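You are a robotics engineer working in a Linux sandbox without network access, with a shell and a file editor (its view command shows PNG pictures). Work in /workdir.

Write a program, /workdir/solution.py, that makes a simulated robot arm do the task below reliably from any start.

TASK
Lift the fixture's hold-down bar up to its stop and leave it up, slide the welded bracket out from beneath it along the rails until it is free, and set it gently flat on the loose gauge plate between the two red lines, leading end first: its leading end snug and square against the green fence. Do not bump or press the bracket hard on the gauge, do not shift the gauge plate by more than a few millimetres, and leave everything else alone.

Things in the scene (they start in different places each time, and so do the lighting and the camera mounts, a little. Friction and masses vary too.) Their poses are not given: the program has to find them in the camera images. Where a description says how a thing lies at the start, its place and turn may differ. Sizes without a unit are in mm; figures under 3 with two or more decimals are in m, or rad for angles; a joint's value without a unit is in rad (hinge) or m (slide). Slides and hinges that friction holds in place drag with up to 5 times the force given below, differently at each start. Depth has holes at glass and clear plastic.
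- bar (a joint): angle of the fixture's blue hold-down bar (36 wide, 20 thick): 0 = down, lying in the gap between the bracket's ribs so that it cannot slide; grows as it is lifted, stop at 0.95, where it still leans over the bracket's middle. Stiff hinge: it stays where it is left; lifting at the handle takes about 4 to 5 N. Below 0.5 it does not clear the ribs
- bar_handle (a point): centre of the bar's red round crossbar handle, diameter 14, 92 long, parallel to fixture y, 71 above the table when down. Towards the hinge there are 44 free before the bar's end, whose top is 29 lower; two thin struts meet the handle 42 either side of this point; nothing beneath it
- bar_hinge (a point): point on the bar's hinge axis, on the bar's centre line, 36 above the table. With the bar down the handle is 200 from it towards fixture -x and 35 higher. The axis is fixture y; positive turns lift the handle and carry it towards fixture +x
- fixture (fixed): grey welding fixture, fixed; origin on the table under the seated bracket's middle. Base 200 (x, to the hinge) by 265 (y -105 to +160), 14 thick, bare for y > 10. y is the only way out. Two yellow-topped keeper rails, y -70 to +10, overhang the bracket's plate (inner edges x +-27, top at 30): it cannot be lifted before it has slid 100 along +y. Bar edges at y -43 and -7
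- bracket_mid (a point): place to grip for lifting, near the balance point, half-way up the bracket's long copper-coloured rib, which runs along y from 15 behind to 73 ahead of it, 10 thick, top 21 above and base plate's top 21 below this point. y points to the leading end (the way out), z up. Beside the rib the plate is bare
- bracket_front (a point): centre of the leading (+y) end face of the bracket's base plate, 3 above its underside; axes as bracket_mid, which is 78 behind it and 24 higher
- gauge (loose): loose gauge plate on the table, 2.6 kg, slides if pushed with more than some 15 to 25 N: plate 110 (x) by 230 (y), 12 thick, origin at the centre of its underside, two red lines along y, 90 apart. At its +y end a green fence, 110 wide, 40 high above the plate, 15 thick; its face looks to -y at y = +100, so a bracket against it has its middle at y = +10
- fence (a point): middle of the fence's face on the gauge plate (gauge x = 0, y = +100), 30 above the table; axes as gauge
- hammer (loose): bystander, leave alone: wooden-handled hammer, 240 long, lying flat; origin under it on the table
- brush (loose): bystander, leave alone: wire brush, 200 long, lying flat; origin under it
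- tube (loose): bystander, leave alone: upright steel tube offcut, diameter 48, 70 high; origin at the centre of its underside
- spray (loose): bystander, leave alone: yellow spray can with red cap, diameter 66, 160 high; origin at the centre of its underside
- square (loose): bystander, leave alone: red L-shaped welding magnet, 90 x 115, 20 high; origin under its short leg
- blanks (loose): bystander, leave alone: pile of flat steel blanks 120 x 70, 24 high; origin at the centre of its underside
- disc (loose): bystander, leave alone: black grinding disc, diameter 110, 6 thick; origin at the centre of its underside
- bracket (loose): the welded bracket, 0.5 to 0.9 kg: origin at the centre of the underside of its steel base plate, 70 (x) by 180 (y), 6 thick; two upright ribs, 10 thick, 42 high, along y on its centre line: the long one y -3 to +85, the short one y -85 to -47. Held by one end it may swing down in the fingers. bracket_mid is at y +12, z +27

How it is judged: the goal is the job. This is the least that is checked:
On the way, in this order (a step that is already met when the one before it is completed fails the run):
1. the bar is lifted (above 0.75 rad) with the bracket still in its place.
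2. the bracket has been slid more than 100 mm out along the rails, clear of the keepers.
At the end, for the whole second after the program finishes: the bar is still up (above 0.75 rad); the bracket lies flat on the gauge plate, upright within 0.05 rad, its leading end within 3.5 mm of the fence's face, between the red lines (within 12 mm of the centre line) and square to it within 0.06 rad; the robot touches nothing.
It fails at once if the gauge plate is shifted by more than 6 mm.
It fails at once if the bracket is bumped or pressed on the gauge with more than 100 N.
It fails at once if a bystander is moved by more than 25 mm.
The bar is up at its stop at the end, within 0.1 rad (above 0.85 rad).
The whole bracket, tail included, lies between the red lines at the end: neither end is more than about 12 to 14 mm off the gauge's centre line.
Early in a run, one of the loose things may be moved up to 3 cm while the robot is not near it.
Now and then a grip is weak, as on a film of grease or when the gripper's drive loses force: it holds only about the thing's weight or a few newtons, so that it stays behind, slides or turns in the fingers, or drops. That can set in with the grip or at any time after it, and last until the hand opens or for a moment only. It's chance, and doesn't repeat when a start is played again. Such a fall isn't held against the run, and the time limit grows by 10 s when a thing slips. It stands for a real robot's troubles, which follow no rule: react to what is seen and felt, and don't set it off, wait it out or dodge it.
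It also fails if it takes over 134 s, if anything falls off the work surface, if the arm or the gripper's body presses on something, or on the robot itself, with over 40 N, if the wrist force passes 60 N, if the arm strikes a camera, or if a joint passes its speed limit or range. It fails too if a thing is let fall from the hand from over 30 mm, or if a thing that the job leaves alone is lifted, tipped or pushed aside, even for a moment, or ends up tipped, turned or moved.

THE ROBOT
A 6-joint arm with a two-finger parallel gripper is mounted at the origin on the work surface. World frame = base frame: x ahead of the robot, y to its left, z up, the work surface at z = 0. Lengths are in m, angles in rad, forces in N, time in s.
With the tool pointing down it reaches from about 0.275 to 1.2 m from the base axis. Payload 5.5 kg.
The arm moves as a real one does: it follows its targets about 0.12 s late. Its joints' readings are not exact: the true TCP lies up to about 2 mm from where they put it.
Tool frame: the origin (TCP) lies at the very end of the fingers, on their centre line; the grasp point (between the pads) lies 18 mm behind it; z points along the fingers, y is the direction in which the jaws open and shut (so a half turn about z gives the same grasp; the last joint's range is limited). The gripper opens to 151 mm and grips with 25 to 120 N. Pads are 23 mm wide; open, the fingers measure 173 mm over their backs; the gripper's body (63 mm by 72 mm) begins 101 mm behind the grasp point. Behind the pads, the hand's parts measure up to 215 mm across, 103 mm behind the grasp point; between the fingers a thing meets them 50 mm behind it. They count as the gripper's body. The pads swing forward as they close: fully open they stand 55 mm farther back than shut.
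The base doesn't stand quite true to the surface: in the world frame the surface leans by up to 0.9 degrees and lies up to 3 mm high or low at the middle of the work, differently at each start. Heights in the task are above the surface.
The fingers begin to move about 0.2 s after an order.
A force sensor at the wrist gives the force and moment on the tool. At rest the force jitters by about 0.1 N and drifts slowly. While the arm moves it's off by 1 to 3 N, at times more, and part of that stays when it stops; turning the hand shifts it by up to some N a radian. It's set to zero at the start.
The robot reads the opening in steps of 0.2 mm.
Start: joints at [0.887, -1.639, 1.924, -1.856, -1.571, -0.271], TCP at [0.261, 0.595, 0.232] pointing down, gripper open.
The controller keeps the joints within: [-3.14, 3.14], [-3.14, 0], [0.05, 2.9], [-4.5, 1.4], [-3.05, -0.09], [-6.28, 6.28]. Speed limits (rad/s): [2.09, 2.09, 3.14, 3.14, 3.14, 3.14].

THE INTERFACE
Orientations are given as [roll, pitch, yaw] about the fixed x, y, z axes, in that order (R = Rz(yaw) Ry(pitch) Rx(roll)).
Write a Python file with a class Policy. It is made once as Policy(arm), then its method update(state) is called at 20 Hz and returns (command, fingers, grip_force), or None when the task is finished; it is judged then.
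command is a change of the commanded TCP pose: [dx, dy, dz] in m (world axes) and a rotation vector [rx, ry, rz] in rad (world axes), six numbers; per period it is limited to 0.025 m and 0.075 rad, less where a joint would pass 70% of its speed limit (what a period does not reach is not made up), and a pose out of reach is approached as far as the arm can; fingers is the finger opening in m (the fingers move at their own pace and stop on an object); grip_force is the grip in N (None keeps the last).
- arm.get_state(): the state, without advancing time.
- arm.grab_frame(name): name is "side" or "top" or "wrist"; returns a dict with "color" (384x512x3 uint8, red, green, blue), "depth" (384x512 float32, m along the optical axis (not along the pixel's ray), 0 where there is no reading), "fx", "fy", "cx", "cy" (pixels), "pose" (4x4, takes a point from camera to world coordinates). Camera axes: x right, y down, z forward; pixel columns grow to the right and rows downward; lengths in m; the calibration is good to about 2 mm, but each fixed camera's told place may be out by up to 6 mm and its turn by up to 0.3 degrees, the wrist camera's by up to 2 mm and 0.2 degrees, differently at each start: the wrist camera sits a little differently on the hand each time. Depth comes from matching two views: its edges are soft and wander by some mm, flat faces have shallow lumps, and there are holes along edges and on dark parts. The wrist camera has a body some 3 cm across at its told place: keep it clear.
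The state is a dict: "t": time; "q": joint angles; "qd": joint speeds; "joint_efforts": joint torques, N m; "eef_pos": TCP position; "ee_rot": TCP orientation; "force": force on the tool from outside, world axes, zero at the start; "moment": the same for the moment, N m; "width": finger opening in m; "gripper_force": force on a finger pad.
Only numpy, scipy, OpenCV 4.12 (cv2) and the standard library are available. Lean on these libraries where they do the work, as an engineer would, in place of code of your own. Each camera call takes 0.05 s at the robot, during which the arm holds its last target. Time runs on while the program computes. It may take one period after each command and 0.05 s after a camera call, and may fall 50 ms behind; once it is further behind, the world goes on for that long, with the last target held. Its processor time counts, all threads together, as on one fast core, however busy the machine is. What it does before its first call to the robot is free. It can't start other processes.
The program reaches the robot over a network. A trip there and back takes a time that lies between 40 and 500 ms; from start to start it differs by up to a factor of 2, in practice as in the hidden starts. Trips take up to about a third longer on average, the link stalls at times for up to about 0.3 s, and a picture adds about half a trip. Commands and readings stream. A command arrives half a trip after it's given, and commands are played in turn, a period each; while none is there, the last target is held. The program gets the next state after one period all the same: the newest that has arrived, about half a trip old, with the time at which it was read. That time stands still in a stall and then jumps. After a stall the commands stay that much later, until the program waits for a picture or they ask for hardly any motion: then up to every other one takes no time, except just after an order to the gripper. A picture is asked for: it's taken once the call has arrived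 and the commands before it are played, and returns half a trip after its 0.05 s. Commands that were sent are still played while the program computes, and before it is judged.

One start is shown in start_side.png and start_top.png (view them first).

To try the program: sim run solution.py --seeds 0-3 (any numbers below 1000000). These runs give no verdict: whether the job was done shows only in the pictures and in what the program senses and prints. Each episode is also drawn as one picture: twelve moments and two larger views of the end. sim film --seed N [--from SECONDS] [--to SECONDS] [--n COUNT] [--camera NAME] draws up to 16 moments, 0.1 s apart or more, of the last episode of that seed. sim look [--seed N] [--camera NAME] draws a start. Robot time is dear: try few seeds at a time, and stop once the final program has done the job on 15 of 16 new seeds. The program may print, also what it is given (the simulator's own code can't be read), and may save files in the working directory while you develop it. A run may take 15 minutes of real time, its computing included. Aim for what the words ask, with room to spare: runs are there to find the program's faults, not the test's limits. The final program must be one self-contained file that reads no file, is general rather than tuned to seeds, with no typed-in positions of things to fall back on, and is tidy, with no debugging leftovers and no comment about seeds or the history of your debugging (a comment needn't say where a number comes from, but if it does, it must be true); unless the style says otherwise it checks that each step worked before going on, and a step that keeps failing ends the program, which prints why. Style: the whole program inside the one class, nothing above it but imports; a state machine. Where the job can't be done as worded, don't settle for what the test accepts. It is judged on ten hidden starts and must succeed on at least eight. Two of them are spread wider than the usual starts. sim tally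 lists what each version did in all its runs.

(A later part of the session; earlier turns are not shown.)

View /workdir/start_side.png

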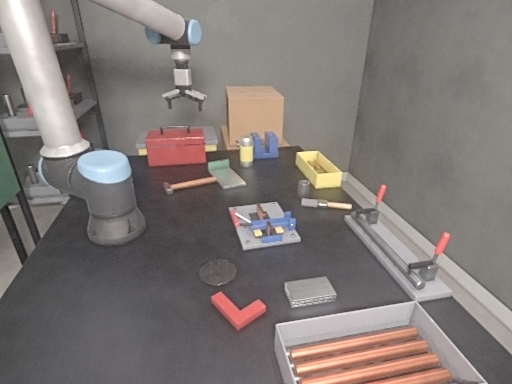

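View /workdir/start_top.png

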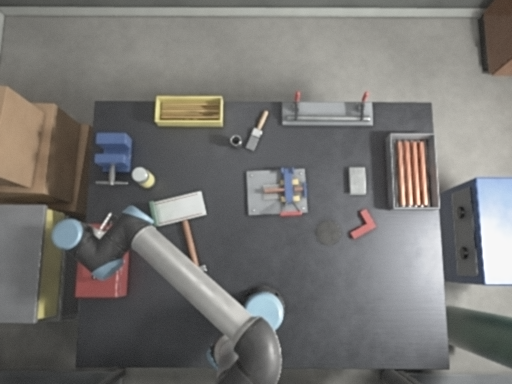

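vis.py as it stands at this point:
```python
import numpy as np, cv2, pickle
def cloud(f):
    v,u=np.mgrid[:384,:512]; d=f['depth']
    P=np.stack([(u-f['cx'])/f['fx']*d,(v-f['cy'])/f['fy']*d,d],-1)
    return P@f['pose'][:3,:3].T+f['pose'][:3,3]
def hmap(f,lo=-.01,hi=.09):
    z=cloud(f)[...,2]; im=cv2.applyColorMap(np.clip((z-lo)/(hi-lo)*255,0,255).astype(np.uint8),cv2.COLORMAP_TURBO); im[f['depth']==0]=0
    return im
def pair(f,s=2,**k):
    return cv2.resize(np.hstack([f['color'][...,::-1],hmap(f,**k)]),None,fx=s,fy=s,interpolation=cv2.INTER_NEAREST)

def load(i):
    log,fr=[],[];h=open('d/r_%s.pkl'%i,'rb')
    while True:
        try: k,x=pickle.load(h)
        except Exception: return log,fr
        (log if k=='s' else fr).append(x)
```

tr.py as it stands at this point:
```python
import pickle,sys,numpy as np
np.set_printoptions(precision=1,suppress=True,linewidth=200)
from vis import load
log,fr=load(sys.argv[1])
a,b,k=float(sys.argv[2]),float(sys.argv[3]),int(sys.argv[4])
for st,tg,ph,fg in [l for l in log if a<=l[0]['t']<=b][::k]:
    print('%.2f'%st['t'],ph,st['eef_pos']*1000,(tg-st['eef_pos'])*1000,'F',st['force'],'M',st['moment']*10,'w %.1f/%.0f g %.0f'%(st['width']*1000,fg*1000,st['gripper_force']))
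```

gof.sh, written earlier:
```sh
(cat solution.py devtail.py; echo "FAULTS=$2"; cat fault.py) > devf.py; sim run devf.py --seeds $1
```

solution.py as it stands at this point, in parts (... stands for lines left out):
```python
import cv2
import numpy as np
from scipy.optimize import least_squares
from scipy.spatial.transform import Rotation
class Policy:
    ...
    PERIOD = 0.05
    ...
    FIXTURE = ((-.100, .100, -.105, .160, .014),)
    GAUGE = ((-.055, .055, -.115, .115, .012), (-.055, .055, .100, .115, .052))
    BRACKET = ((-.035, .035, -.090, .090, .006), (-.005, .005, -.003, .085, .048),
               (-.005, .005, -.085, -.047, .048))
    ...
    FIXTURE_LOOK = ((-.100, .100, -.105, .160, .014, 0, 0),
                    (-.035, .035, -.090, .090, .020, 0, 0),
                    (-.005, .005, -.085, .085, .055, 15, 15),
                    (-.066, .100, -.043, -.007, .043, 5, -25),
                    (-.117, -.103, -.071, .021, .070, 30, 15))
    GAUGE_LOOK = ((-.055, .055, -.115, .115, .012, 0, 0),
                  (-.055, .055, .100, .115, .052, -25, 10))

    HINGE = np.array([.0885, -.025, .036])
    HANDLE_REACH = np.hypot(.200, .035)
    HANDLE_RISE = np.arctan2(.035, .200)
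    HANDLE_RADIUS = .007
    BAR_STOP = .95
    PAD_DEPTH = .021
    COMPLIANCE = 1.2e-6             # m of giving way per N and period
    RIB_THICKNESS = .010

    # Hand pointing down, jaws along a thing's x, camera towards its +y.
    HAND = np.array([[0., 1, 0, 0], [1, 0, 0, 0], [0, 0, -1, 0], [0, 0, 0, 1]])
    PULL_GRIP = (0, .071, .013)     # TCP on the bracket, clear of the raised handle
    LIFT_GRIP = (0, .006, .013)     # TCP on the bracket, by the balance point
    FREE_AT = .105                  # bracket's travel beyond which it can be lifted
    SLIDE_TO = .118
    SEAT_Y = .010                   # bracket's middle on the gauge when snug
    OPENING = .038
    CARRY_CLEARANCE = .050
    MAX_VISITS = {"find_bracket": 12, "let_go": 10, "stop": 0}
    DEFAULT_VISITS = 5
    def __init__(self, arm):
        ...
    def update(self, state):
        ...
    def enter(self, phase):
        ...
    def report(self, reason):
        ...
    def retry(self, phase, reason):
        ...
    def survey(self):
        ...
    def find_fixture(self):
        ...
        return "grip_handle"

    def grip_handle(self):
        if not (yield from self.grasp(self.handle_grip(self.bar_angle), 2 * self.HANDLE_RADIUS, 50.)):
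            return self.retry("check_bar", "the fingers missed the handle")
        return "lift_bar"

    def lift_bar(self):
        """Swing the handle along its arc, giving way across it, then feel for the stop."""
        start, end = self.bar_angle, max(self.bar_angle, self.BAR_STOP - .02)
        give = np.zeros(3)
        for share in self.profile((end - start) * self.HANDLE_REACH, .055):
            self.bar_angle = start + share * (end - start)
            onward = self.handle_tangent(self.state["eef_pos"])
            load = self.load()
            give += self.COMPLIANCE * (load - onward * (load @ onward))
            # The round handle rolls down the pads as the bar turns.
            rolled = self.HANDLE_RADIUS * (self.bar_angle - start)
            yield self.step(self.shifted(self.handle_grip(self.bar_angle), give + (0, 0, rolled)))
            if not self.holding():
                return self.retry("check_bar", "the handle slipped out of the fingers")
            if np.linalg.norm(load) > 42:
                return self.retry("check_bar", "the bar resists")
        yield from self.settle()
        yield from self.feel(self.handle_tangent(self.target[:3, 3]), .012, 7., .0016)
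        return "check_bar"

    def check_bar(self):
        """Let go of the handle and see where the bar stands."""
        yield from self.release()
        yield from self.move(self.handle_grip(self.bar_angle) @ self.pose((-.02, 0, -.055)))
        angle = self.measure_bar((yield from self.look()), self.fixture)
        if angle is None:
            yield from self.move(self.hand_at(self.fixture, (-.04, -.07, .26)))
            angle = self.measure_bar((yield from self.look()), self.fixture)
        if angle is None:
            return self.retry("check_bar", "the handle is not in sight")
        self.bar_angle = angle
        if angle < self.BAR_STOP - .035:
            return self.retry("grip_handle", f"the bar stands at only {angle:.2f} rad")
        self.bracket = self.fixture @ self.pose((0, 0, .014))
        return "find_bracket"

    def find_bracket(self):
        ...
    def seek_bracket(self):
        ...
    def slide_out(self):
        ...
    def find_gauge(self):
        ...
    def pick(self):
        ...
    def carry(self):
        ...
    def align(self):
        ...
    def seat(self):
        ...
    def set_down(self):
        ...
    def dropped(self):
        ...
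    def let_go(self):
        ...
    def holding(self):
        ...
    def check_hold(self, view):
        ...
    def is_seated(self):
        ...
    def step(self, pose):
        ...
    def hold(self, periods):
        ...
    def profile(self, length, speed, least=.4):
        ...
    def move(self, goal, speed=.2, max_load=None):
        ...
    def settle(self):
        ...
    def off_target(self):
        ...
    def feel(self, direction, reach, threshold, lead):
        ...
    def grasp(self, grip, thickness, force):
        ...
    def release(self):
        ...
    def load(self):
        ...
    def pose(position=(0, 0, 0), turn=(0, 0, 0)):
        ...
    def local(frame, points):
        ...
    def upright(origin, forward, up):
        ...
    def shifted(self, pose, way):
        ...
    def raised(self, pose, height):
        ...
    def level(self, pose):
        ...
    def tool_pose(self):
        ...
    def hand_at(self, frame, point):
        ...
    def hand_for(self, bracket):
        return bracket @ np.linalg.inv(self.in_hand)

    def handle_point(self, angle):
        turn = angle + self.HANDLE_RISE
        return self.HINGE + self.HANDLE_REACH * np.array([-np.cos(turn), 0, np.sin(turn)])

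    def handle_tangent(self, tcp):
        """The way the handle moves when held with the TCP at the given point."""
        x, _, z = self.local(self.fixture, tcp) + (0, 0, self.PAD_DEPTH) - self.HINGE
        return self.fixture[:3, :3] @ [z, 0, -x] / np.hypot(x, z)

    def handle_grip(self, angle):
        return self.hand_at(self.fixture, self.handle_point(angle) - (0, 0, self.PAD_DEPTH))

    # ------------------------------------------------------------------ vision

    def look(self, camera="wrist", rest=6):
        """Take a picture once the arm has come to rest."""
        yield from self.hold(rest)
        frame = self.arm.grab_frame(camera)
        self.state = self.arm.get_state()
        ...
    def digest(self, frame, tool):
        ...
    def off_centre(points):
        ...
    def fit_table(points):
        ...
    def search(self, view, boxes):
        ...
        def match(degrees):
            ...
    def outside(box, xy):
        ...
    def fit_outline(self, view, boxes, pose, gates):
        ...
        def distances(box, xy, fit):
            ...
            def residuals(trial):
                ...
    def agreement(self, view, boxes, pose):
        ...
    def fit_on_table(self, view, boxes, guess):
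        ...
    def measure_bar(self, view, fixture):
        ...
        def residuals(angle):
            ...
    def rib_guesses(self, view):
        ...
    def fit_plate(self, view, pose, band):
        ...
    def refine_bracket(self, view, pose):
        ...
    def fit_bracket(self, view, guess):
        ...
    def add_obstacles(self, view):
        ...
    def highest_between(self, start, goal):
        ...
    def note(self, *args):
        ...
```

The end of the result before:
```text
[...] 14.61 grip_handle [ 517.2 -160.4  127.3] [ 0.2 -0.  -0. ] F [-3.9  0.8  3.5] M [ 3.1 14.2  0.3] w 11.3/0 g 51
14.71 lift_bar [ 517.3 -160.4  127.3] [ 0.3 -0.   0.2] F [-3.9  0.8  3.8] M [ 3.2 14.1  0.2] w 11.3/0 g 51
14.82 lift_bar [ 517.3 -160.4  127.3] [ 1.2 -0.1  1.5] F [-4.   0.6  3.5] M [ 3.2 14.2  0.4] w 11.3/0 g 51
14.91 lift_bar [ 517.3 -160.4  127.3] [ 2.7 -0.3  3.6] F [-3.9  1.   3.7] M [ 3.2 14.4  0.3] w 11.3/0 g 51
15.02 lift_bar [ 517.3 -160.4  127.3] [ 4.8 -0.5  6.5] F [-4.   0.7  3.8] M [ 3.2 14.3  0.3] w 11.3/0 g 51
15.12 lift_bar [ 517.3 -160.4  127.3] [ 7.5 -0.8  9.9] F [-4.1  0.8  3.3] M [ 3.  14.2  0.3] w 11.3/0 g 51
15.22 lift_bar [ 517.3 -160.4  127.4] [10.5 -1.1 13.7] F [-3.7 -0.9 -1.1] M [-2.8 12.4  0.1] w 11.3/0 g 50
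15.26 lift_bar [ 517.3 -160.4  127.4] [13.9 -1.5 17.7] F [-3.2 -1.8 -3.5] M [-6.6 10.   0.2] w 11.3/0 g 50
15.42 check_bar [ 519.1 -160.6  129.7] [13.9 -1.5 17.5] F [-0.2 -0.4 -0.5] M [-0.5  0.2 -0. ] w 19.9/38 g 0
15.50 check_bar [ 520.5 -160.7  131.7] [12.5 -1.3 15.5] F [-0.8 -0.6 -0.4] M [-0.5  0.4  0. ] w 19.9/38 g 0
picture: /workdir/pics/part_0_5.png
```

```bash
cd /workdir; cat > fk.py <<'E'
import numpy as np
from scipy.optimize import least_squares
from scipy.spatial.transform import Rotation as R
from vis import load
np.set_printoptions(precision=3,suppress=True)
d=[.1807,0,0,.17415,.11985,.11655];a=[0,-.6127,-.57155,0,0,0];al=[np.pi/2,0,0,np.pi/2,-np.pi/2,0]
def fk(q):
    T=np.diag([-1.,-1,1,1])
    for i in range(6):
        c,s,ca,sa=np.cos(q[i]),np.sin(q[i]),np.cos(al[i]),np.sin(al[i])
        T=T@np.array([[c,-s*ca,s*sa,a[i]*c],[s,c*ca,-c*sa,a[i]*s],[0,sa,ca,d[i]],[0,0,0,1]])
    return T
log,_=load('178053')
for l in log[::400]:
    st=l[0];T=np.eye(4);T[:3,:3]=R.from_euler('xyz',st['ee_rot']).as_matrix();T[:3,3]=st['eef_pos'];X=np.linalg.inv(fk(st['q']))@T;print(X[:3,3])
H=np.array([[0.,1,0],[1,0,0],[0,0,-1]])
for x,y in((.55,-.2),(.62,-.3),(.68,-.36),(.72,-.36),(.42,-.05),(.42,-.36)):
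  for yaw in(-.45,0,.45):
    q=log[150][0]['q'];out=[]
    for th in np.linspace(.173,1.123,6):
        F=R.from_rotvec([0,0,yaw]).as_matrix();Rt=F@R.from_rotvec([0,th-.12,0]).as_matrix()@H
        p=np.array([x,y,0])+F@[.0885-.203*np.cos(th),-.025,.036+.203*np.sin(th)]+Rt[:,2]*(.021 if th<1.1 else -.04)
        f=lambda q:(lambda T:np.r_[T[:3,3]-p,R.from_matrix(T[:3,:3]@Rt.T).as_rotvec()])(fk(q)@X)
        r=least_squares(f,q);q=r.x;out.append(q)
    print(x,y,yaw,out[0],out[-1],round(r.cost,6))
E
python3 fk.py
```

```text
[0.    0.    0.282]
[-0.    -0.     0.282]
[-0.    -0.     0.282]
[-0.     0.     0.282]
0.55 -0.2 -0.45 [-0.742 -1.783  2.389 -2.126 -1.586 -1.862] [-0.598 -1.021  1.282 -0.834 -1.695 -1.651] 0.0
0.55 -0.2 0 [-0.804 -1.743  2.362 -2.153 -1.609 -2.374] [-0.424 -1.035  1.309 -0.885 -1.925 -1.809] 0.0
0.55 -0.2 0.45 [-0.826 -1.672  2.31  -2.193 -1.622 -2.846] [-0.264 -1.128  1.463 -1.036 -2.155 -2.007] 0.0
0.62 -0.3 -0.45 [-0.788 -1.583  2.218 -2.156 -1.588 -1.908] [-0.639 -0.829  0.965 -0.712 -1.73  -1.673] 0.0
0.62 -0.3 0 [-0.835 -1.543  2.182 -2.174 -1.61  -2.405] [-0.485 -0.871  1.042 -0.796 -1.974 -1.847] 0.0
0.62 -0.3 0.45 [-0.851 -1.48   2.12  -2.196 -1.622 -2.872] [-0.345 -1.     1.271 -1.009 -2.216 -2.072] 0.0
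0.68 -0.36 -0.45 [-0.787 -1.45   2.075 -2.146 -1.588 -1.908] [-0.65  -0.642  0.629 -0.564 -1.739 -1.679] 0.0
0.68 -0.36 0 [-0.829 -1.411  2.033 -2.157 -1.61  -2.399] [-0.507 -0.712  0.763 -0.682 -1.993 -1.861] 0.0
0.68 -0.36 0.45 [-0.844 -1.353  1.966 -2.169 -1.622 -2.864] [-0.379 -0.879  1.075 -0.952 -2.242 -2.102] 0.0
0.72 -0.36 -0.45 [-0.746 -1.396  2.011 -2.135 -1.586 -1.867] [-0.629 -0.524  0.404 -0.456 -1.722 -1.668] 0.0
0.72 -0.36 0 [-0.788 -1.36   1.97  -2.143 -1.608 -2.358] [-0.49  -0.611  0.576 -0.591 -1.979 -1.85 ] 0.0
0.72 -0.36 0.45 [-0.804 -1.304  1.901 -2.152 -1.621 -2.824] [-0.366 -0.803  0.942 -0.888 -2.232 -2.09 ] 0.0
0.42 -0.05 -0.45 [-0.658 -2.221  2.605 -1.903 -1.582 -1.779] [-0.53  -1.298  1.684 -0.955 -1.638 -1.614] 0.0
0.42 -0.05 0 [-0.767 -2.19   2.598 -1.941 -1.608 -2.337] [-0.315 -1.277  1.658 -0.972 -1.835 -1.745] 0.0
0.42 -0.05 0.45 [-0.806 -2.094  2.569 -2.029 -1.621 -2.827] [-0.113 -1.32   1.723 -1.049 -2.037 -1.898] 0.0
0.42 -0.36 -0.45 [-1.185 -1.821  2.418 -2.129 -1.606 -2.305] [-0.822 -1.078  1.375 -0.897 -1.882 -1.778] 0.0
0.42 -0.36 0 [-1.215 -1.749  2.372 -2.175 -1.62  -2.785] [-0.652 -1.153  1.496 -1.02  -2.108 -1.961] 0.0
0.42 -0.36 0.45 [-1.204 -1.666  2.309 -2.219 -1.624 -3.225] [-0.502 -1.295  1.718 -1.256 -2.328 -2.218] 0.0
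```

```bash
cd /workdir; python3 - <<'E'
s=open('solution.py').read()
def rep(a,b):
    global s
    assert s.count(a)==1,(a,s.count(a)); s=s.replace(a,b)
def block(a,b,new):
    global s
    i=s.index(a);j=s.index(b);s=s[:i]+new+s[j:]
block("    def lift_bar(","    def check_bar(",'''    def lift_bar(self):
        """Swing the handle along its arc, giving way across it, then feel for the stop.

        The hand turns with the bar, so a slipping handle slides out along the fingers
        and cannot wedge between them."""
        start, end = self.bar_angle, max(self.bar_angle, self.BAR_STOP - .02)
        onward = np.array([0, np.sin(self.HAND_LAG), -np.cos(self.HAND_LAG)])   # in the tool frame
        give = np.zeros(3)
        for share in self.profile((end - start) * self.HANDLE_REACH, .05):
            self.bar_angle = start + share * (end - start)
            load = self.load() @ self.tool_pose()[:3, :3]
            give += self.COMPLIANCE * (load - onward * (load @ onward))
            yield self.step(self.handle_grip(self.bar_angle) @ self.pose(give))
            if not self.holding():
                return self.retry("check_bar", "the handle slipped out of the fingers")
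            if np.linalg.norm(load) > 42:
                return self.retry("check_bar", "the bar resists")
        yield from self.settle()
        yield from self.feel(self.target[:3, :3] @ onward, .012, 7., .0014)
        return "check_bar"

''')
rep('''        yield from self.move(self.handle_grip(self.bar_angle) @ self.pose((-.02, 0, -.055)))
''','''        yield from self.move(self.target @ self.pose((0, 0, -.055)))
        yield from self.move(self.hand_at(self.fixture, self.handle_point(self.bar_angle) + (0, -.02, .045)))
''')
block("    def handle_tangent(","    # ------------------------------------------------------------------ vision",'''    def handle_grip(self, angle):
        lean = (0, angle + self.HANDLE_RISE - self.HAND_LAG, 0)
        return self.hand_at(self.fixture @ self.pose(self.handle_point(angle), lean), (0, 0, -self.PAD_DEPTH))

''')
rep("PAD_DEPTH = .021\n    COMPLIANCE = 1.2e-6 ","HAND_LAG = .12                  # the hand leans this much less than the handle's arc\n    PAD_DEPTH = .020\n    COMPLIANCE = 1.6e-6 ")
open('solution.py','w').write(s)
E
bash gof.sh 5 "[('lift_bar',30,42,.02),('slide_out',75,100,.014),('carry',38,50,.012)]"; python3 tr.py 170538 8 26 5 | grep lift_bar
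```

```text
seed 5: ran (88.54 s, 2.82 s of it while the program computed)
  peaks (forces smoothed over 0.04 s; joint_speed as a share of its limit): {'wrist_N': 26.18, 'joint_speed': 0.37}
  printed:
    ID 170538
        search 0.8702 -4 0.5971 -0.1436
    0.4 -> find_fixture
        table [0.6429] [0.] [ 0.5951 -0.1406 -0.0066] -0.0875
        bar 0.0008 602
    5.2 -> grip_handle
    8.1 -> lift_bar
    INJECT lift_bar
    10.2 s, lift_bar: the handle slipped out of the fingers
    10.2 -> check_bar
        bar 0.2419 859
    13.1 s, check_bar: the bar stands at only 0.24 rad
    13.1 -> grip_handle
    15.4 -> lift_bar
    22.0 -> check_bar
        bar 0.9472 914
    25.6 -> find_bracket
          cand [0.4583 1.     0.    ] [0. 0. 0.] [ 0.5944 -0.1399  0.0075]
    28.5 -> slide_out
    INJECT slide_out
    33.5 -> let_go
    34.6 -> find_bracket
          cand [0.5208 0.5    0.    ] [0.25 0.5  1.  ] [ 0.6047 -0.0273  0.0086]
          cand [0.3929 1.     0.    ] [0.4583 0.     1.    ] [0.6077 0.0099 0.0091]
          cand [0.6548 1.     1.    ] [0. 0. 0.] [ 0.6008 -0.0717  0.0081]
          cand [0.6488 0.5    1.    ] [0.  0.5 0. ] [ 0.6009 -0.0718  0.0081]
    36.1 -> slide_out
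    40.0 -> let_go
    41.1 -> find_bracket
          cand [0.7262 0.997  1.    ] [0.    0.003 0.   ] [ 0.6055 -0.0243  0.0087]
    42.6 -> find_gauge
        search 0.8418 0 0.48 0.375
    43.3 -> pick
          cand [0.4345 0.7083 0.1667] [0. 0. 0.] [ 0.6051 -0.0228  0.0199]
        held [-0.0046 -0.0005  0.0138] [ 0.0015 -0.0022 -0.0013]
    47.7 -> carry
        highest 0.0396
    INJECT carry
    51.0 -> dropped
    51.4 s, dropped: the bracket fell out of the fingers
    51.4 -> find_bracket
          cand [0.1845 0.1667 0.    ] [0.2976 0.6815 0.    ] [0.7712 0.1425 0.0089]
    53.3 s, find_bracket: the bracket is not where it was expected
    53.3 -> seek_bracket
          cand [0.8155 0.9851 1.    ] [0.     0.0119 0.    ] [0.5318 0.1767 0.0038]
          cand [0.5119 0.6488 0.    ] [0.3214 0.3333 1.    ] [0.5336 0.2668 0.0067]
          cand [0.6964 0.4167 0.    ] [0.0238 0.5833 1.    ] [ 0.5287  0.0871 -0.0045]
          cand [0.8155 0.497  0.9851] [0.  0.5 0. ] [0.5319 0.1765 0.0039]
    56.0 -> find_bracket
          cand [0.7232 1.     1.    ] [0. 0. 0.] [0.5317 0.1772 0.0037]
    58.6 -> pick
          cand [0.4435 0.6667 0.3869] [0. 0. 0.] [0.5317 0.1776 0.0038]
        held [-0.0066  0.0001  0.0249] [ 0.0009 -0.0013  0.0032]
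    62.3 s, pick: the bracket did not come up with the hand
    62.3 -> set_down
    66.2 -> let_go
    67.3 -> find_bracket
          cand [0.753 1.    1.   ] [0. 0. 0.] [0.5319 0.1771 0.0037]
    68.6 -> pick
          cand [0.4286 0.7024 0.1667] [0. 0. 0.] [0.5313 0.1777 0.015 ]
        held [-0.0055 -0.0007  0.0137] [ 0.0006  0.0013 -0.0023]
    72.3 -> carry
        highest 0.0396
    74.4 -> align
        table [0.1845 1.    ] [0. 0.] [0.4726 0.3716 0.    ] -0.0517
          cand [0.4167 0.7054 0.125 ] [0. 0. 0.] [0.4803 0.3487 0.0889]
        held [-0.0058 -0.0006  0.0138] [0.0015 0.0016 0.0013]
        table [0.2024 1.    ] [0. 0.] [0.4723 0.3718 0.    ] -0.0512
          cand [0.4256 0.7054 0.125 ] [0. 0. 0.] [0.4721 0.3632 0.044 ]
        held [-0.0057 -0.0007  0.0138] [ 0.0017  0.0018 -0.0012]
        table [0.1488 1.    ] [0. 0.] [0.4725 0.3719 0.0001] -0.0506
          cand [0.4286 0.6964 0.1488] [0. 0. 0.] [0.4725 0.3735 0.0221]
        held [-0.0058 -0.0007  0.0138] [ 0.0015  0.004  -0.001 ]
    79.6 -> seat
    84.6 -> let_go
    85.7 -> find_bracket
          cand [0.7232 1.     1.    ] [0. 0. 0.] [0.4741 0.3829 0.012 ]
        table [0.3036 1.    ] [0. 0.] [0.473  0.3728 0.    ] -0.0503
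        seated [0.0005 0.1003 0.0118 1.    ] [ 0.0008 -0.0797  0.0119  1.    ] [-0.0004  0.0003  0.0017]
    87.0 -> done
    Done: the bar is up and the bracket is seated against the fence.
seed 5 drawn, picture: /workdir/pics/film_17_5.png
1 run
8.25 lift_bar [ 480.4 -156.2   44.6] [ 0.5 -0.   1.9] F [-8.6  1.8  9.4] M [ 7.2 31.6  0.1] w 11.3/0 g 49
8.53 lift_bar [ 480.4 -156.2   44.6] [ 0.9 -0.2  6.7] F [-8.   1.4  7.9] M [ 6.  29.2  0.2] w 11.3/0 g 49
8.77 lift_bar [ 480.4 -156.1   45.6] [ 1.9 -0.4 13.2] F [-2.5 -1.3 -3.5] M [-6.2  7.1  0.4] w 11.1/0 g 50
9.03 lift_bar [ 480.7 -156.2   50.1] [ 3.2 -0.6 18.3] F [-3.3 -1.5 -3.2] M [-6.5  6.1  0.9] w 11.1/0 g 50
9.28 lift_bar [ 481.6 -156.4   57.4] [ 4.8 -0.8 21.8] F [-4.1 -1.9 -3.1] M [-6.9  7.6  1.1] w 11.1/0 g 50
9.53 lift_bar [ 482.9 -156.6   66.3] [ 6.7 -1.  24.4] F [-4.8 -2.1 -3.2] M [-7.4  9.5  1.6] w 11.1/0 g 50
9.78 lift_bar [ 485.2 -157.    77.4] [ 8.3 -1.1 24.6] F [-5.2 -3.  -1.7] M [-6.9 13.2  2.1] w 11.1/0 g 50
10.03 lift_bar [ 487.9 -157.4   87.3] [10.3 -1.3 25.8] F [-7.5 -1.8 -0.8] M [-7.5 14.8  2.8] w 11.1/0 g 50
15.62 lift_bar [ 489.4 -157.5   92. ] [ 1.7 -0.2  2.6] F [-9.9 -0.6  5.6] M [-1.  32.   1.6] w 11.1/0 g 52
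15.91 lift_bar [ 489.4 -157.5   92. ] [ 3.7 -0.5  8.6] F [-9.8 -0.5  4.7] M [-1.7 31.1  1.7] w 11.1/0 g 52
16.16 lift_bar [ 489.8 -157.5   93.5] [ 6.8 -0.9 15.9] F [-8.2 -1.5 -0.5] M [-4.7 19.4  2.4] w 11.1/0 g 51
16.41 lift_bar [ 491.6 -157.7   98.9] [ 9.8 -1.3 20.9] F [-8.2 -1.5  0.2] M [-4.2 18.7  2.4] w 11.1/0 g 51
16.65 lift_bar [ 494.7 -158.1  107. ] [12.3 -1.5 23.4] F [-9.3 -0.7  1. ] M [-3.2 20.7  2.3] w 11.1/0 g 51
16.89 lift_bar [ 499.  -158.6  116.8] [14.3 -1.7 23.9] F [-9.2 -0.6  1.5] M [-2.5 22.1  2.4] w 11.1/0 g 51
17.16 lift_bar [ 504.8 -159.3  128.2] [15.4 -1.7 22.3] F [-8.9 -0.7  3.4] M [-1.6 24.9  2.2] w 11.1/0 g 51
17.42 lift_bar [ 511.1 -160.   139. ] [16.4 -1.8 21. ] F [-10.8  -0.1   4.7] M [-0.7 26.5  2.4] w 11.1/0 g 51
17.64 lift_bar [ 517.1 -160.6  148. ] [18.4 -2.  20.9] F [-11.6  -0.1   5.6] M [ 0.1 29.5  2.1] w 11.1/0 g 51
17.91 lift_bar [ 524.7 -161.4  158. ] [19.3 -2.  19.4] F [-10.6  -0.5   6.3] M [ 0.7 29.6  1.7] w 11.1/0 g 51
18.15 lift_bar [ 532.3 -162.2  166.9] [20.6 -2.1 18.5] F [-11.   0.   8.] M [ 1.5 29.8  1.4] w 11.1/0 g 51
18.41 lift_bar [ 541.  -163.1  176. ] [20.4 -2.1 16.2] F [-10.    0.6   8.8] M [ 2.2 29.   0.8] w 11.1/0 g 51
18.65 lift_bar [ 549.3 -163.9  183.7] [18.8 -1.9 13.4] F [-9.4  0.5  8.4] M [ 2.3 27.5  0.3] w 11.1/0 g 51
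18.92 lift_bar [ 558.6 -164.8  191.3] [13.6 -1.4  8.6] F [-8.9  1.2  9.3] M [ 2.7 26.7 -0.2] w 11.1/0 g 51
19.14 lift_bar [ 565.3 -165.5  196.3] [ 7.8 -0.8  4.2] F [-7.9  1.   9.6] M [ 2.7 25.1 -0.6] w 11.1/0 g 51
19.40 lift_bar [ 570.5 -166.   199.8] [ 2.6 -0.3  0.6] F [-7.4  0.8  9.8] M [ 2.5 22.5 -0.6] w 11.1/0 g 51
19.62 lift_bar [ 572.3 -166.1  201. ] [ 0.8 -0.1 -0.5] F [-6.7  1.   8.6] M [ 2.1 19.4 -0.5] w 11.1/0 g 51
19.91 lift_bar [ 572.4 -166.1  201.1] [ 0.8 -0.1 -0.6] F [-6.2  0.5  8.3] M [ 1.7 16.8 -0.4] w 11.1/0 g 51
20.15 lift_bar [ 572.4 -166.1  201.1] [ 1.6 -0.2 -0.2] F [-6.2  0.4  8.2] M [ 1.6 16.1 -0.3] w 11.1/0 g 51
20.41 lift_bar [ 572.5 -166.1  201.2] [ 1.9 -0.2 -0. ] F [-6.4  0.6  8. ] M [ 1.7 16.9 -0.4] w 11.1/0 g 51
20.65 lift_bar [ 573.2 -166.2  201.5] [ 1.9 -0.2 -0. ] F [-6.3  0.3  8.2] M [ 1.8 17.7 -0.3] w 11.1/0 g 51
20.91 lift_bar [ 573.7 -166.2  201.8] [ 1.9 -0.3 -0. ] F [-6.7  0.4  8.5] M [ 1.8 18.2 -0.3] w 11.1/0 g 51
21.15 lift_bar [ 574.2 -166.3  202. ] [ 1.9 -0.3 -0. ] F [-6.6  0.3  8.5] M [ 1.8 18.6 -0.1] w 11.1/0 g 51
21.41 lift_bar [ 574.8 -166.4  202.4] [ 1.9 -0.3 -0. ] F [-6.6  0.6  8.5] M [ 1.8 19.2 -0.1] w 11.1/0 g 51
21.66 lift_bar [ 575.2 -166.4  202.6] [ 1.9 -0.3 -0. ] F [-6.9  0.4  8.2] M [ 1.8 19.1 -0. ] w 11.1/0 g 51
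21.90 lift_bar [ 575.6 -166.4  202.8] [ 1.9 -0.3 -0.1] F [-11.1   0.3   5.3] M [ 0.5 18.6  1.7] w 11.1/0 g 50
```

View /workdir/pics/film_17_5.png

```bash
cd /workdir; python3 -c "
from vis import *
log,fr=load('170538')
print([(i,f['phase'],round(f['t'],1)) for i,f in enumerate(fr)])
cv2.imwrite('m.png',np.vstack([np.hstack([pair(fr[k]['f'],.9) for k in r]) for r in ((9,10),(11,12))]))
"; python3 tr.py 170538 49.5 53 2;python3 tr.py 170538 59.5 67 3
```

View /workdir/m.png

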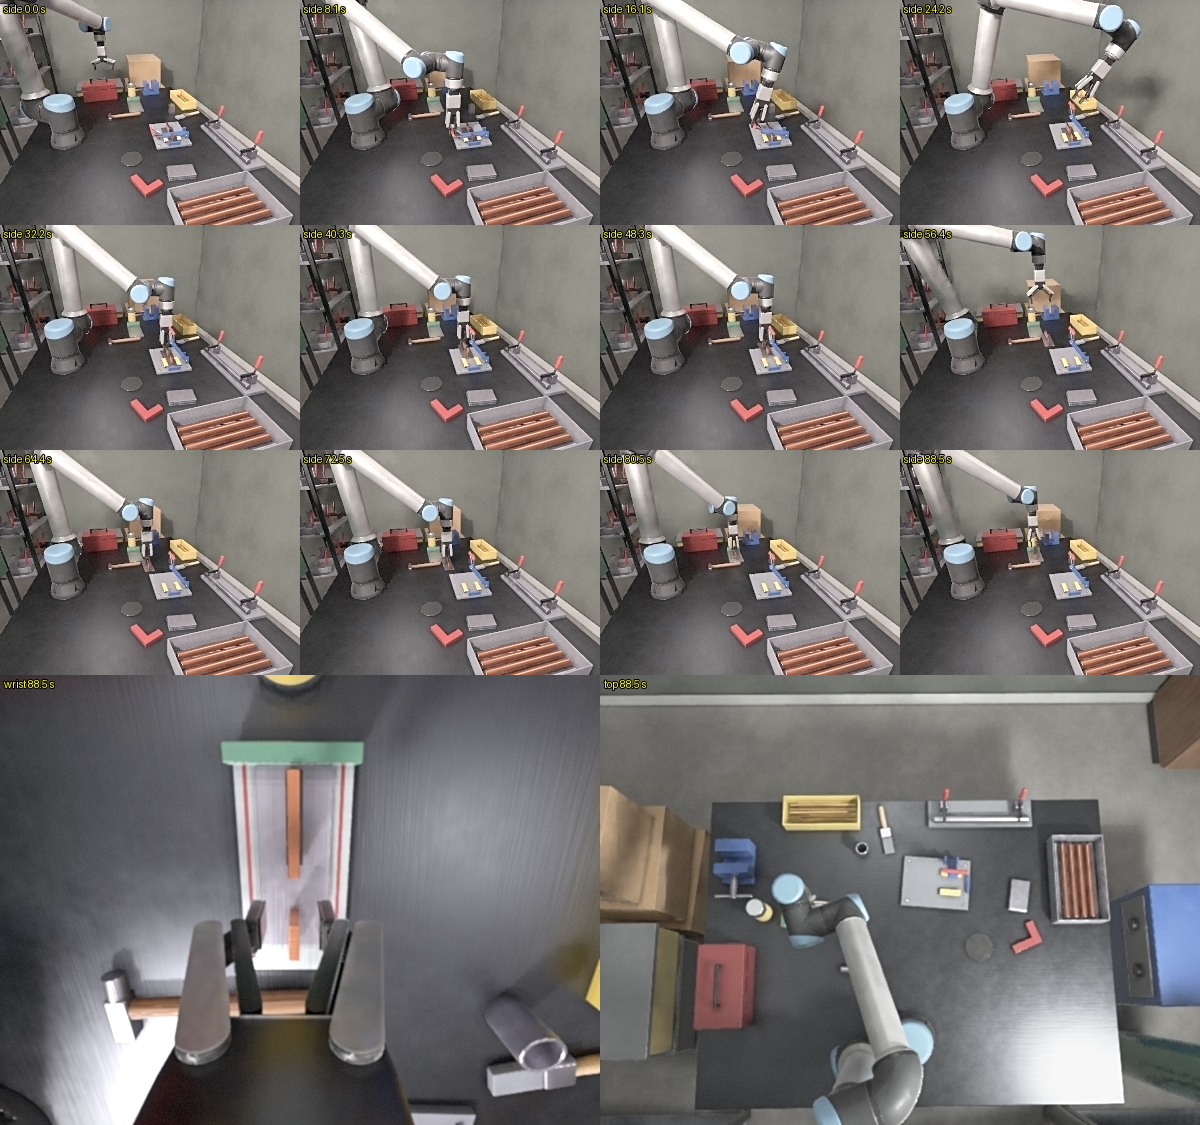

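```text
[(0, 'survey', 0.4), (1, 'find_fixture', 5.2), (2, 'check_bar', 13.1), (3, 'check_bar', 25.6), (4, 'find_bracket', 28.5), (5, 'find_bracket', 36.1), (6, 'find_bracket', 42.6), (7, 'find_gauge', 43.3), (8, 'pick', 47.7), (9, 'find_bracket', 53.3), (10, 'seek_bracket', 56.0), (11, 'find_bracket', 58.6), (12, 'pick', 62.3), (13, 'find_bracket', 68.6), (14, 'pick', 72.3), (15, 'align', 75.2), (16, 'align', 77.5), (17, 'align', 79.2), (18, 'find_bracket', 87.0)]
49.52 carry [591.4  23.4  98.4] [-32.5  97.7   1.7] F [ 0.5 -1.4 -5.4] M [-1.4 -0.3  0.1] w 8.8/0 g 31
49.62 carry [586.4  38.1  98.5] [-33.7 101.    1.7] F [ 0.  -0.1 -4.9] M [-1.  -0.1  0.1] w 8.8/0 g 31
49.73 carry [579.6  58.4  98.8] [-32.9  98.9   1.7] F [-0.8  0.4 -5.2] M [-0.6 -0.   0.1] w 8.8/0 g 31
49.83 carry [573.6  76.3  99. ] [-33.   99.    1.7] F [ 0.6 -0.2 -4.8] M [-0.4  0.1  0.2] w 8.8/0 g 31
49.93 carry [567.5  94.3  99.2] [-33.   99.1   1.7] F [ 0.4 -0.6 -4.9] M [-0.4 -0.  -0. ] w 8.8/0 g 31
50.03 carry [561.5 112.4  99.4] [-33.   99.1   1.7] F [-0.4  0.4 -5.3] M [-0.3  0.1  0. ] w 8.8/0 g 31
50.12 carry [556.4 127.3  99.6] [-34.1 102.3   1.7] F [-2.   3.5 -4.9] M [5.3 1.8 0. ] w 8.8/0 g 31
50.23 carry [550.6 144.6  99.8] [-34.3 103.    1.7] F [-0.5 -0.8 -5.7] M [-1.5 -0.3  0.1] w 8.8/0 g 31
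50.32 carry [545.3 160.6 100. ] [-35.  105.    1.7] F [-0.8  0.8 -0.6] M [-0.7 -0.   0. ] w 11.5/0 g 0
50.41 carry [540.2 177.1 100.6] [-35.9 106.5   1.3] F [-0.7 -0.7  1. ] M [-0.5 -0.   0. ] w 11.9/0 g 0
50.54 carry [532.1 201.1 101. ] [-33.6  99.5   1.2] F [-0.3  0.4 -1. ] M [-0.5  0.1  0. ] w 11.9/0 g 0
50.64 carry [526.  219.2 101.2] [-32.8  96.9   1.2] F [-1.8  0.3  1.1] M [-0.5  0.1 -0. ] w 11.9/0 g 0
50.73 carry [520.5 235.8 101.4] [-31.7  93.8   1.1] F [-0.4 -0.2  0.5] M [-0.7  0.1  0.1] w 11.9/0 g 0
50.80 carry [516.4 247.8 101.5] [-31.3  92.6   1.1] F [ 1.1 -0.2  0.9] M [-0.6  0.3  0.2] w 11.9/0 g 0
50.92 carry [508.8 270.3 101.8] [-26.3  77.8   0.9] F [-0.4 -0.5  0.6] M [-0.2  0.2 -0. ] w 6.9/0 g 0
51.03 dropped [502.4 289.3 102. ] [-19.9  58.8  11.3] F [-0.5 -0.7  0.1] M [-0.3  0.3  0.1] w 0.0/38 g 0
51.11 dropped [498.2 301.8 102.2] [-15.7  46.3  25.5] F [-1.3  0.2  0.7] M [-0.2  0.4  0.1] w 0.0/38 g 0
51.20 dropped [493.5 315.9 102.4] [-11.   32.3  39.8] F [-1.3 -0.9 -0.6] M [0.1 0.4 0.1] w 0.0/38 g 0
51.33 dropped [488.  332.1 102.5] [-5.5 16.1 50.2] F [-1.2  1.9  0.1] M [0.3 0.5 0.1] w 0.0/38 g 0
51.44 find_bracket [484.1 343.3 102.8] [ 0.5 -3.9 49.9] F [-1.3  1.5 -1.7] M [1.8 0.8 0. ] w -0.0/38 g 0
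51.52 find_bracket [482.6 346.6 105.7] [  5.7 -23.2  47.1] F [-0.6  0.6 -2.5] M [ 0.7  0.6 -0. ] w -0.0/38 g 0
51.62 find_bracket [482.3 347.9 117.5] [ 10.  -41.3  35.3] F [-0.1  0.8  0.6] M [-0.2  0.1 -0.1] w 5.1/38 g 0
51.74 find_bracket [482.5 348.1 133.8] [ 13.7 -58.4  18.9] F [-0.7 -0.4  0.6] M [-0.4  0.2  0. ] w 23.6/38 g 0
51.80 find_bracket [482.7 348.2 141.8] [ 17.5 -75.3  10.9] F [-1.9  0.   0. ] M [-0.5  0.2  0. ] w 32.9/38 g 0
51.92 find_bracket [483.5 346.1 151.3] [ 19.8 -86.6   1.4] F [-0.9  1.5  0.6] M [2.1 0.7 0.1] w 38.0/38 g 0
52.00 find_bracket [485.  338.6 152.5] [ 19.  -82.1  -4.1] F [-1.   1.   0.2] M [ 1.7  0.9 -0.1] w 38.0/38 g 0
52.12 find_bracket [488.9 321.4 152.7] [ 15.1 -64.9 -19.4] F [-1.9  0.6  0.1] M [-0.   0.3 -0. ] w 38.0/38 g 0
52.24 find_bracket [493.8 300.7 152.7] [ 10.3 -44.2 -35.1] F [-0.3 -1.1 -0.2] M [-0.6  0.3  0.1] w 38.0/38 g 0
52.33 find_bracket [497.4 285.3 152.7] [  6.6 -28.8 -50.2] F [ 0.9 -0.5 -0.9] M [-0.8  0.2 -0.1] w 38.0/38 g 0
52.44 find_bracket [501.3 268.5 152.7] [  2.7 -12.  -54.5] F [ 0.5 -0.4  0.5] M [-2.9 -0.4 -0.1] w 38.0/38 g 0
52.49 find_bracket [502.7 262.9 152.7] [  1.3  -6.3 -54.4] F [-0.7 -3.   1.3] M [-3.9 -0.1 -0.1] w 38.0/38 g 0
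52.60 find_bracket [504.4 257.6 147.3] [ -0.3  -1.1 -49. ] F [-1.6 -1.1  0.8] M [-1.5 -0.2 -0. ] w 38.0/38 g 0
52.73 seek_bracket [504.3 256.6 129.1] [ -0.3  -0.1 -28.8] F [-0.5 -0.4 -0.1] M [-0.7  0.3  0.1] w 38.0/38 g 0
59.53 pick [532.  172.2  75. ] [  0.1   8.1 -34.7] F [-0.1 -1.   0.3] M [-2.1 -0.1  0. ] w 38.0/38 g 0
59.68 pick [532.1 177.4  66.7] [ -0.    3.7 -37.1] F [-0.6 -0.4  0.3] M [-2.6  0.3  0.2] w 38.0/38 g 0
59.82 pick [532.3 178.6  60.3] [ -0.3   3.3 -40.2] F [-0.3 -0.8  1.3] M [-2.9  0.2  0. ] w 38.0/38 g 0
59.98 pick [532.2 179.5  49.6] [ -0.2   2.7 -32.5] F [-0.5  0.3  0.2] M [-2.9  0.1  0. ] w 38.0/0 g 0
60.12 pick [532.1 180.4  39. ] [ -0.1   1.8 -21.9] F [ 0.1 -1.  -0.4] M [-2.9  0.2  0.2] w 38.0/0 g 0
60.23 pick [532.1 180.9  31.9] [ -0.1   1.2 -14.8] F [ 0.3 -1.   0.9] M [-2.9  0.2  0.1] w 38.0/0 g 0
60.42 pick [531.9 181.9  20.2] [ 0.1  0.3 -3.1] F [-0.1 -0.9 -0.6] M [-2.9  0.2 -0. ] w 38.0/0 g 0
60.58 pick [531.8 182.1  17.2] [ 0.1  0.  -0.1] F [-0.7 -0.3  0.1] M [-2.8  0.2  0.1] w 38.0/0 g 0
60.73 pick [531.9 182.1  17.1] [0. 0. 0.] F [-0.5 -0.7 -0.3] M [-2.9  0.1  0. ] w 17.0/0 g 0
60.84 pick [532.2 182.1  17.3] [-0.2  0.  -0.2] F [-1.1 -0.5  3.1] M [-2.3  2.9  0.5] w 9.1/0 g 30
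60.99 pick [532.1 182.1  17.3] [-0.1  0.  -0.1] F [-1.3 -0.9  3. ] M [-3.   3.7  0.3] w 9.1/0 g 30
61.17 pick [532.1 182.1  17.2] [-0.1  0.   4.2] F [-1.2 -0.7  1.8] M [-3.2  2.3  0.2] w 9.1/0 g 24
61.32 pick [532.1 182.1  17.2] [-0.1  0.   9.4] F [-1.  -0.7  2.1] M [-3.2  2.2  0.2] w 9.3/0 g 22
61.44 pick [532.1 182.1  17.2] [-0.1  0.  11.9] F [-1.  -0.6  1.8] M [-3.1  2.1  0.3] w 9.3/0 g 22
61.59 pick [531.8 182.1  17.9] [ 0.2  0.  11.2] F [ 0.3 -0.5 -1.9] M [-3.6 -2.5 -0.1] w 9.3/0 g 21
61.76 set_down [531.8 182.1  22.8] [ 0.1 -0.   6.6] F [-0.7 -0.5 -1.5] M [-3.3 -1.2 -0.1] w 9.3/0 g 18
62.56 set_down [531.9 182.1  29. ] [ 0.1 -0.3  1.5] F [ 0.  -0.5 -1.8] M [-3.6 -2.5 -0.1] w 8.8/0 g 21
62.73 set_down [531.9 182.1  29. ] [ 0.2 -0.5  2.7] F [ 0.2 -0.5 -1.9] M [-3.4 -2.4 -0.1] w 8.8/0 g 21
62.84 set_down [531.9 182.1  29. ] [ 0.2 -0.5  3. ] F [ 0.1 -0.4 -1.8] M [-3.3 -2.6 -0.1] w 8.8/0 g 21
63.01 set_down [531.9 182.   29.7] [ 0.1 -0.4  2.3] F [ 0.5 -0.3 -1.7] M [-2.7 -1.8 -0.1] w 8.8/0 g 21
63.14 set_down [531.9 181.8  30.6] [ 0.2 -0.3  1.4] F [ 0.3 -0.1 -1.7] M [-2.5 -0.8  0.1] w 8.8/0 g 21
63.32 set_down [532.  181.6  31.8] [ 0.1 -0.   0.3] F [-0.3 -0.3 -1.6] M [-2.3 -1.   0. ] w 8.8/0 g 21
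63.47 set_down [532.  181.6  31.9] [ 0.1 -0.   0.1] F [ 0.1 -0.1 -1.5] M [-2.3 -1.4 -0.1] w 8.8/0 g 21
63.62 set_down [532.  181.6  31.9] [ 0.1  0.  -0.3] F [-0.1 -0.2 -1.7] M [-2.3 -1.5 -0.1] w 8.8/0 g 21
63.76 set_down [532.  181.6  31.9] [ 0.1  0.1 -0.8] F [-0.  -0.3 -1.5] M [-2.3 -1.5 -0.2] w 8.8/0 g 21
63.92 set_down [532.  181.6  31.9] [ 0.1  0.1 -1.4] F [-0.   0.1 -1.7] M [-2.2 -1.6  0. ] w 8.8/0 g 21
64.08 set_down [532.  181.6  31.9] [ 0.1  0.1 -1.4] F [-1.  -0.2  0.7] M [-1.6  1.6  0.2] w 8.8/0 g 22
64.20 set_down [532.2 181.7  31.6] [-0.1  0.1 -1.4] F [-1.5 -0.7  2.8] M [-1.9  4.3  0.3] w 8.8/0 g 22
64.35 set_down [532.1 181.7  31.1] [-0.1  0.1 -1.4] F [-1.6 -0.6  2.7] M [-2.2  4.4  0.4] w 8.8/0 g 23
64.48 set_down [532.1 181.7  30.7] [-0.1  0.1 -1.4] F [-1.3 -0.4  2.9] M [-2.4  4.3  0.5] w 8.8/0 g 23
64.67 set_down [532.1 181.7  30.5] [-0.1  0.1 -1.4] F [-1.7 -0.7  3. ] M [-2.6  4.6  0.3] w 8.8/0 g 23
64.83 set_down [532.2 181.7  30.2] [-0.1  0.1 -1.4] F [-1.7 -0.7  3. ] M [-2.7  4.7  0.4] w 8.8/0 g 23
64.96 set_down [532.2 181.8  29.7] [-0.1  0.1 -1.4] F [-1.4 -0.4  2.8] M [-2.6  4.5  0.3] w 8.8/0 g 24
65.10 set_down [532.1 181.8  29.4] [-0.1  0.1 -1.4] F [-1.4 -0.5  3.1] M [-2.6  4.3  0.3] w 8.8/0 g 22
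65.22 set_down [532.1 181.8  29.3] [-0.1  0.1 -1.4] F [-1.3 -0.5  2.9] M [-2.8  4.1  0.5] w 8.8/0 g 22
65.40 set_down [532.1 181.9  28.8] [-0.1  0.1 -1.3] F [-1.2 -0.4  2.8] M [-2.6  4.2  0.4] w 8.8/0 g 22
65.53 set_down [532.1 181.9  28.4] [-0.1  0.1 -1.4] F [-1.3 -0.5  3. ] M [-2.8  4.3  0.6] w 8.8/0 g 22
65.67 set_down [532.1 181.9  28.1] [-0.1  0.1 -1.4] F [-1.3 -0.8  2.7] M [-2.8  4.   0.4] w 8.8/0 g 22
65.83 set_down [532.1 181.9  27.9] [-0.1  0.1 -1.4] F [-1.2 -0.6  2.7] M [-2.6  4.2  0.5] w 8.8/0 g 22
65.99 set_down [532.1 182.   27.4] [-0.1  0.1 -1.4] F [-1.3 -0.7  2.7] M [-2.7  4.1  0.4] w 9.1/0 g 22
66.16 set_down [532.1 182.   27. ] [-0.1  0.1 -1.4] F [-1.3 -0.6  2.6] M [-2.7  4.2  0.4] w 9.1/0 g 22
66.27 let_go [532.1 182.   26.8] [-0.1  0.1 -1.2] F [-1.2 -0.6  2.8] M [-2.7  4.1  0.3] w 9.1/38 g 22
66.45 let_go [532.1 182.1  26.4] [-0.1  0.1 -0.8] F [-1.7 -0.4  2.8] M [-2.7  4.3  0.5] w 9.1/38 g 22
66.62 let_go [532.1 182.1  25.9] [-0.1  0.  -0.3] F [-1.4 -0.6  2.7] M [-2.8  4.2  0.4] w 9.1/38 g 22
66.76 let_go [532.1 182.1  25.7] [-0.1  0.  -0.1] F [-1.3 -0.7  2.8] M [-2.7  4.1  0.4] w 9.1/38 g 22
66.91 let_go [532.  182.1  25.6] [ 0.  -0.3  3.9] F [-0.5 -0.4  0. ] M [-2.9  0.2 -0.1] w 24.8/38 g 0
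```

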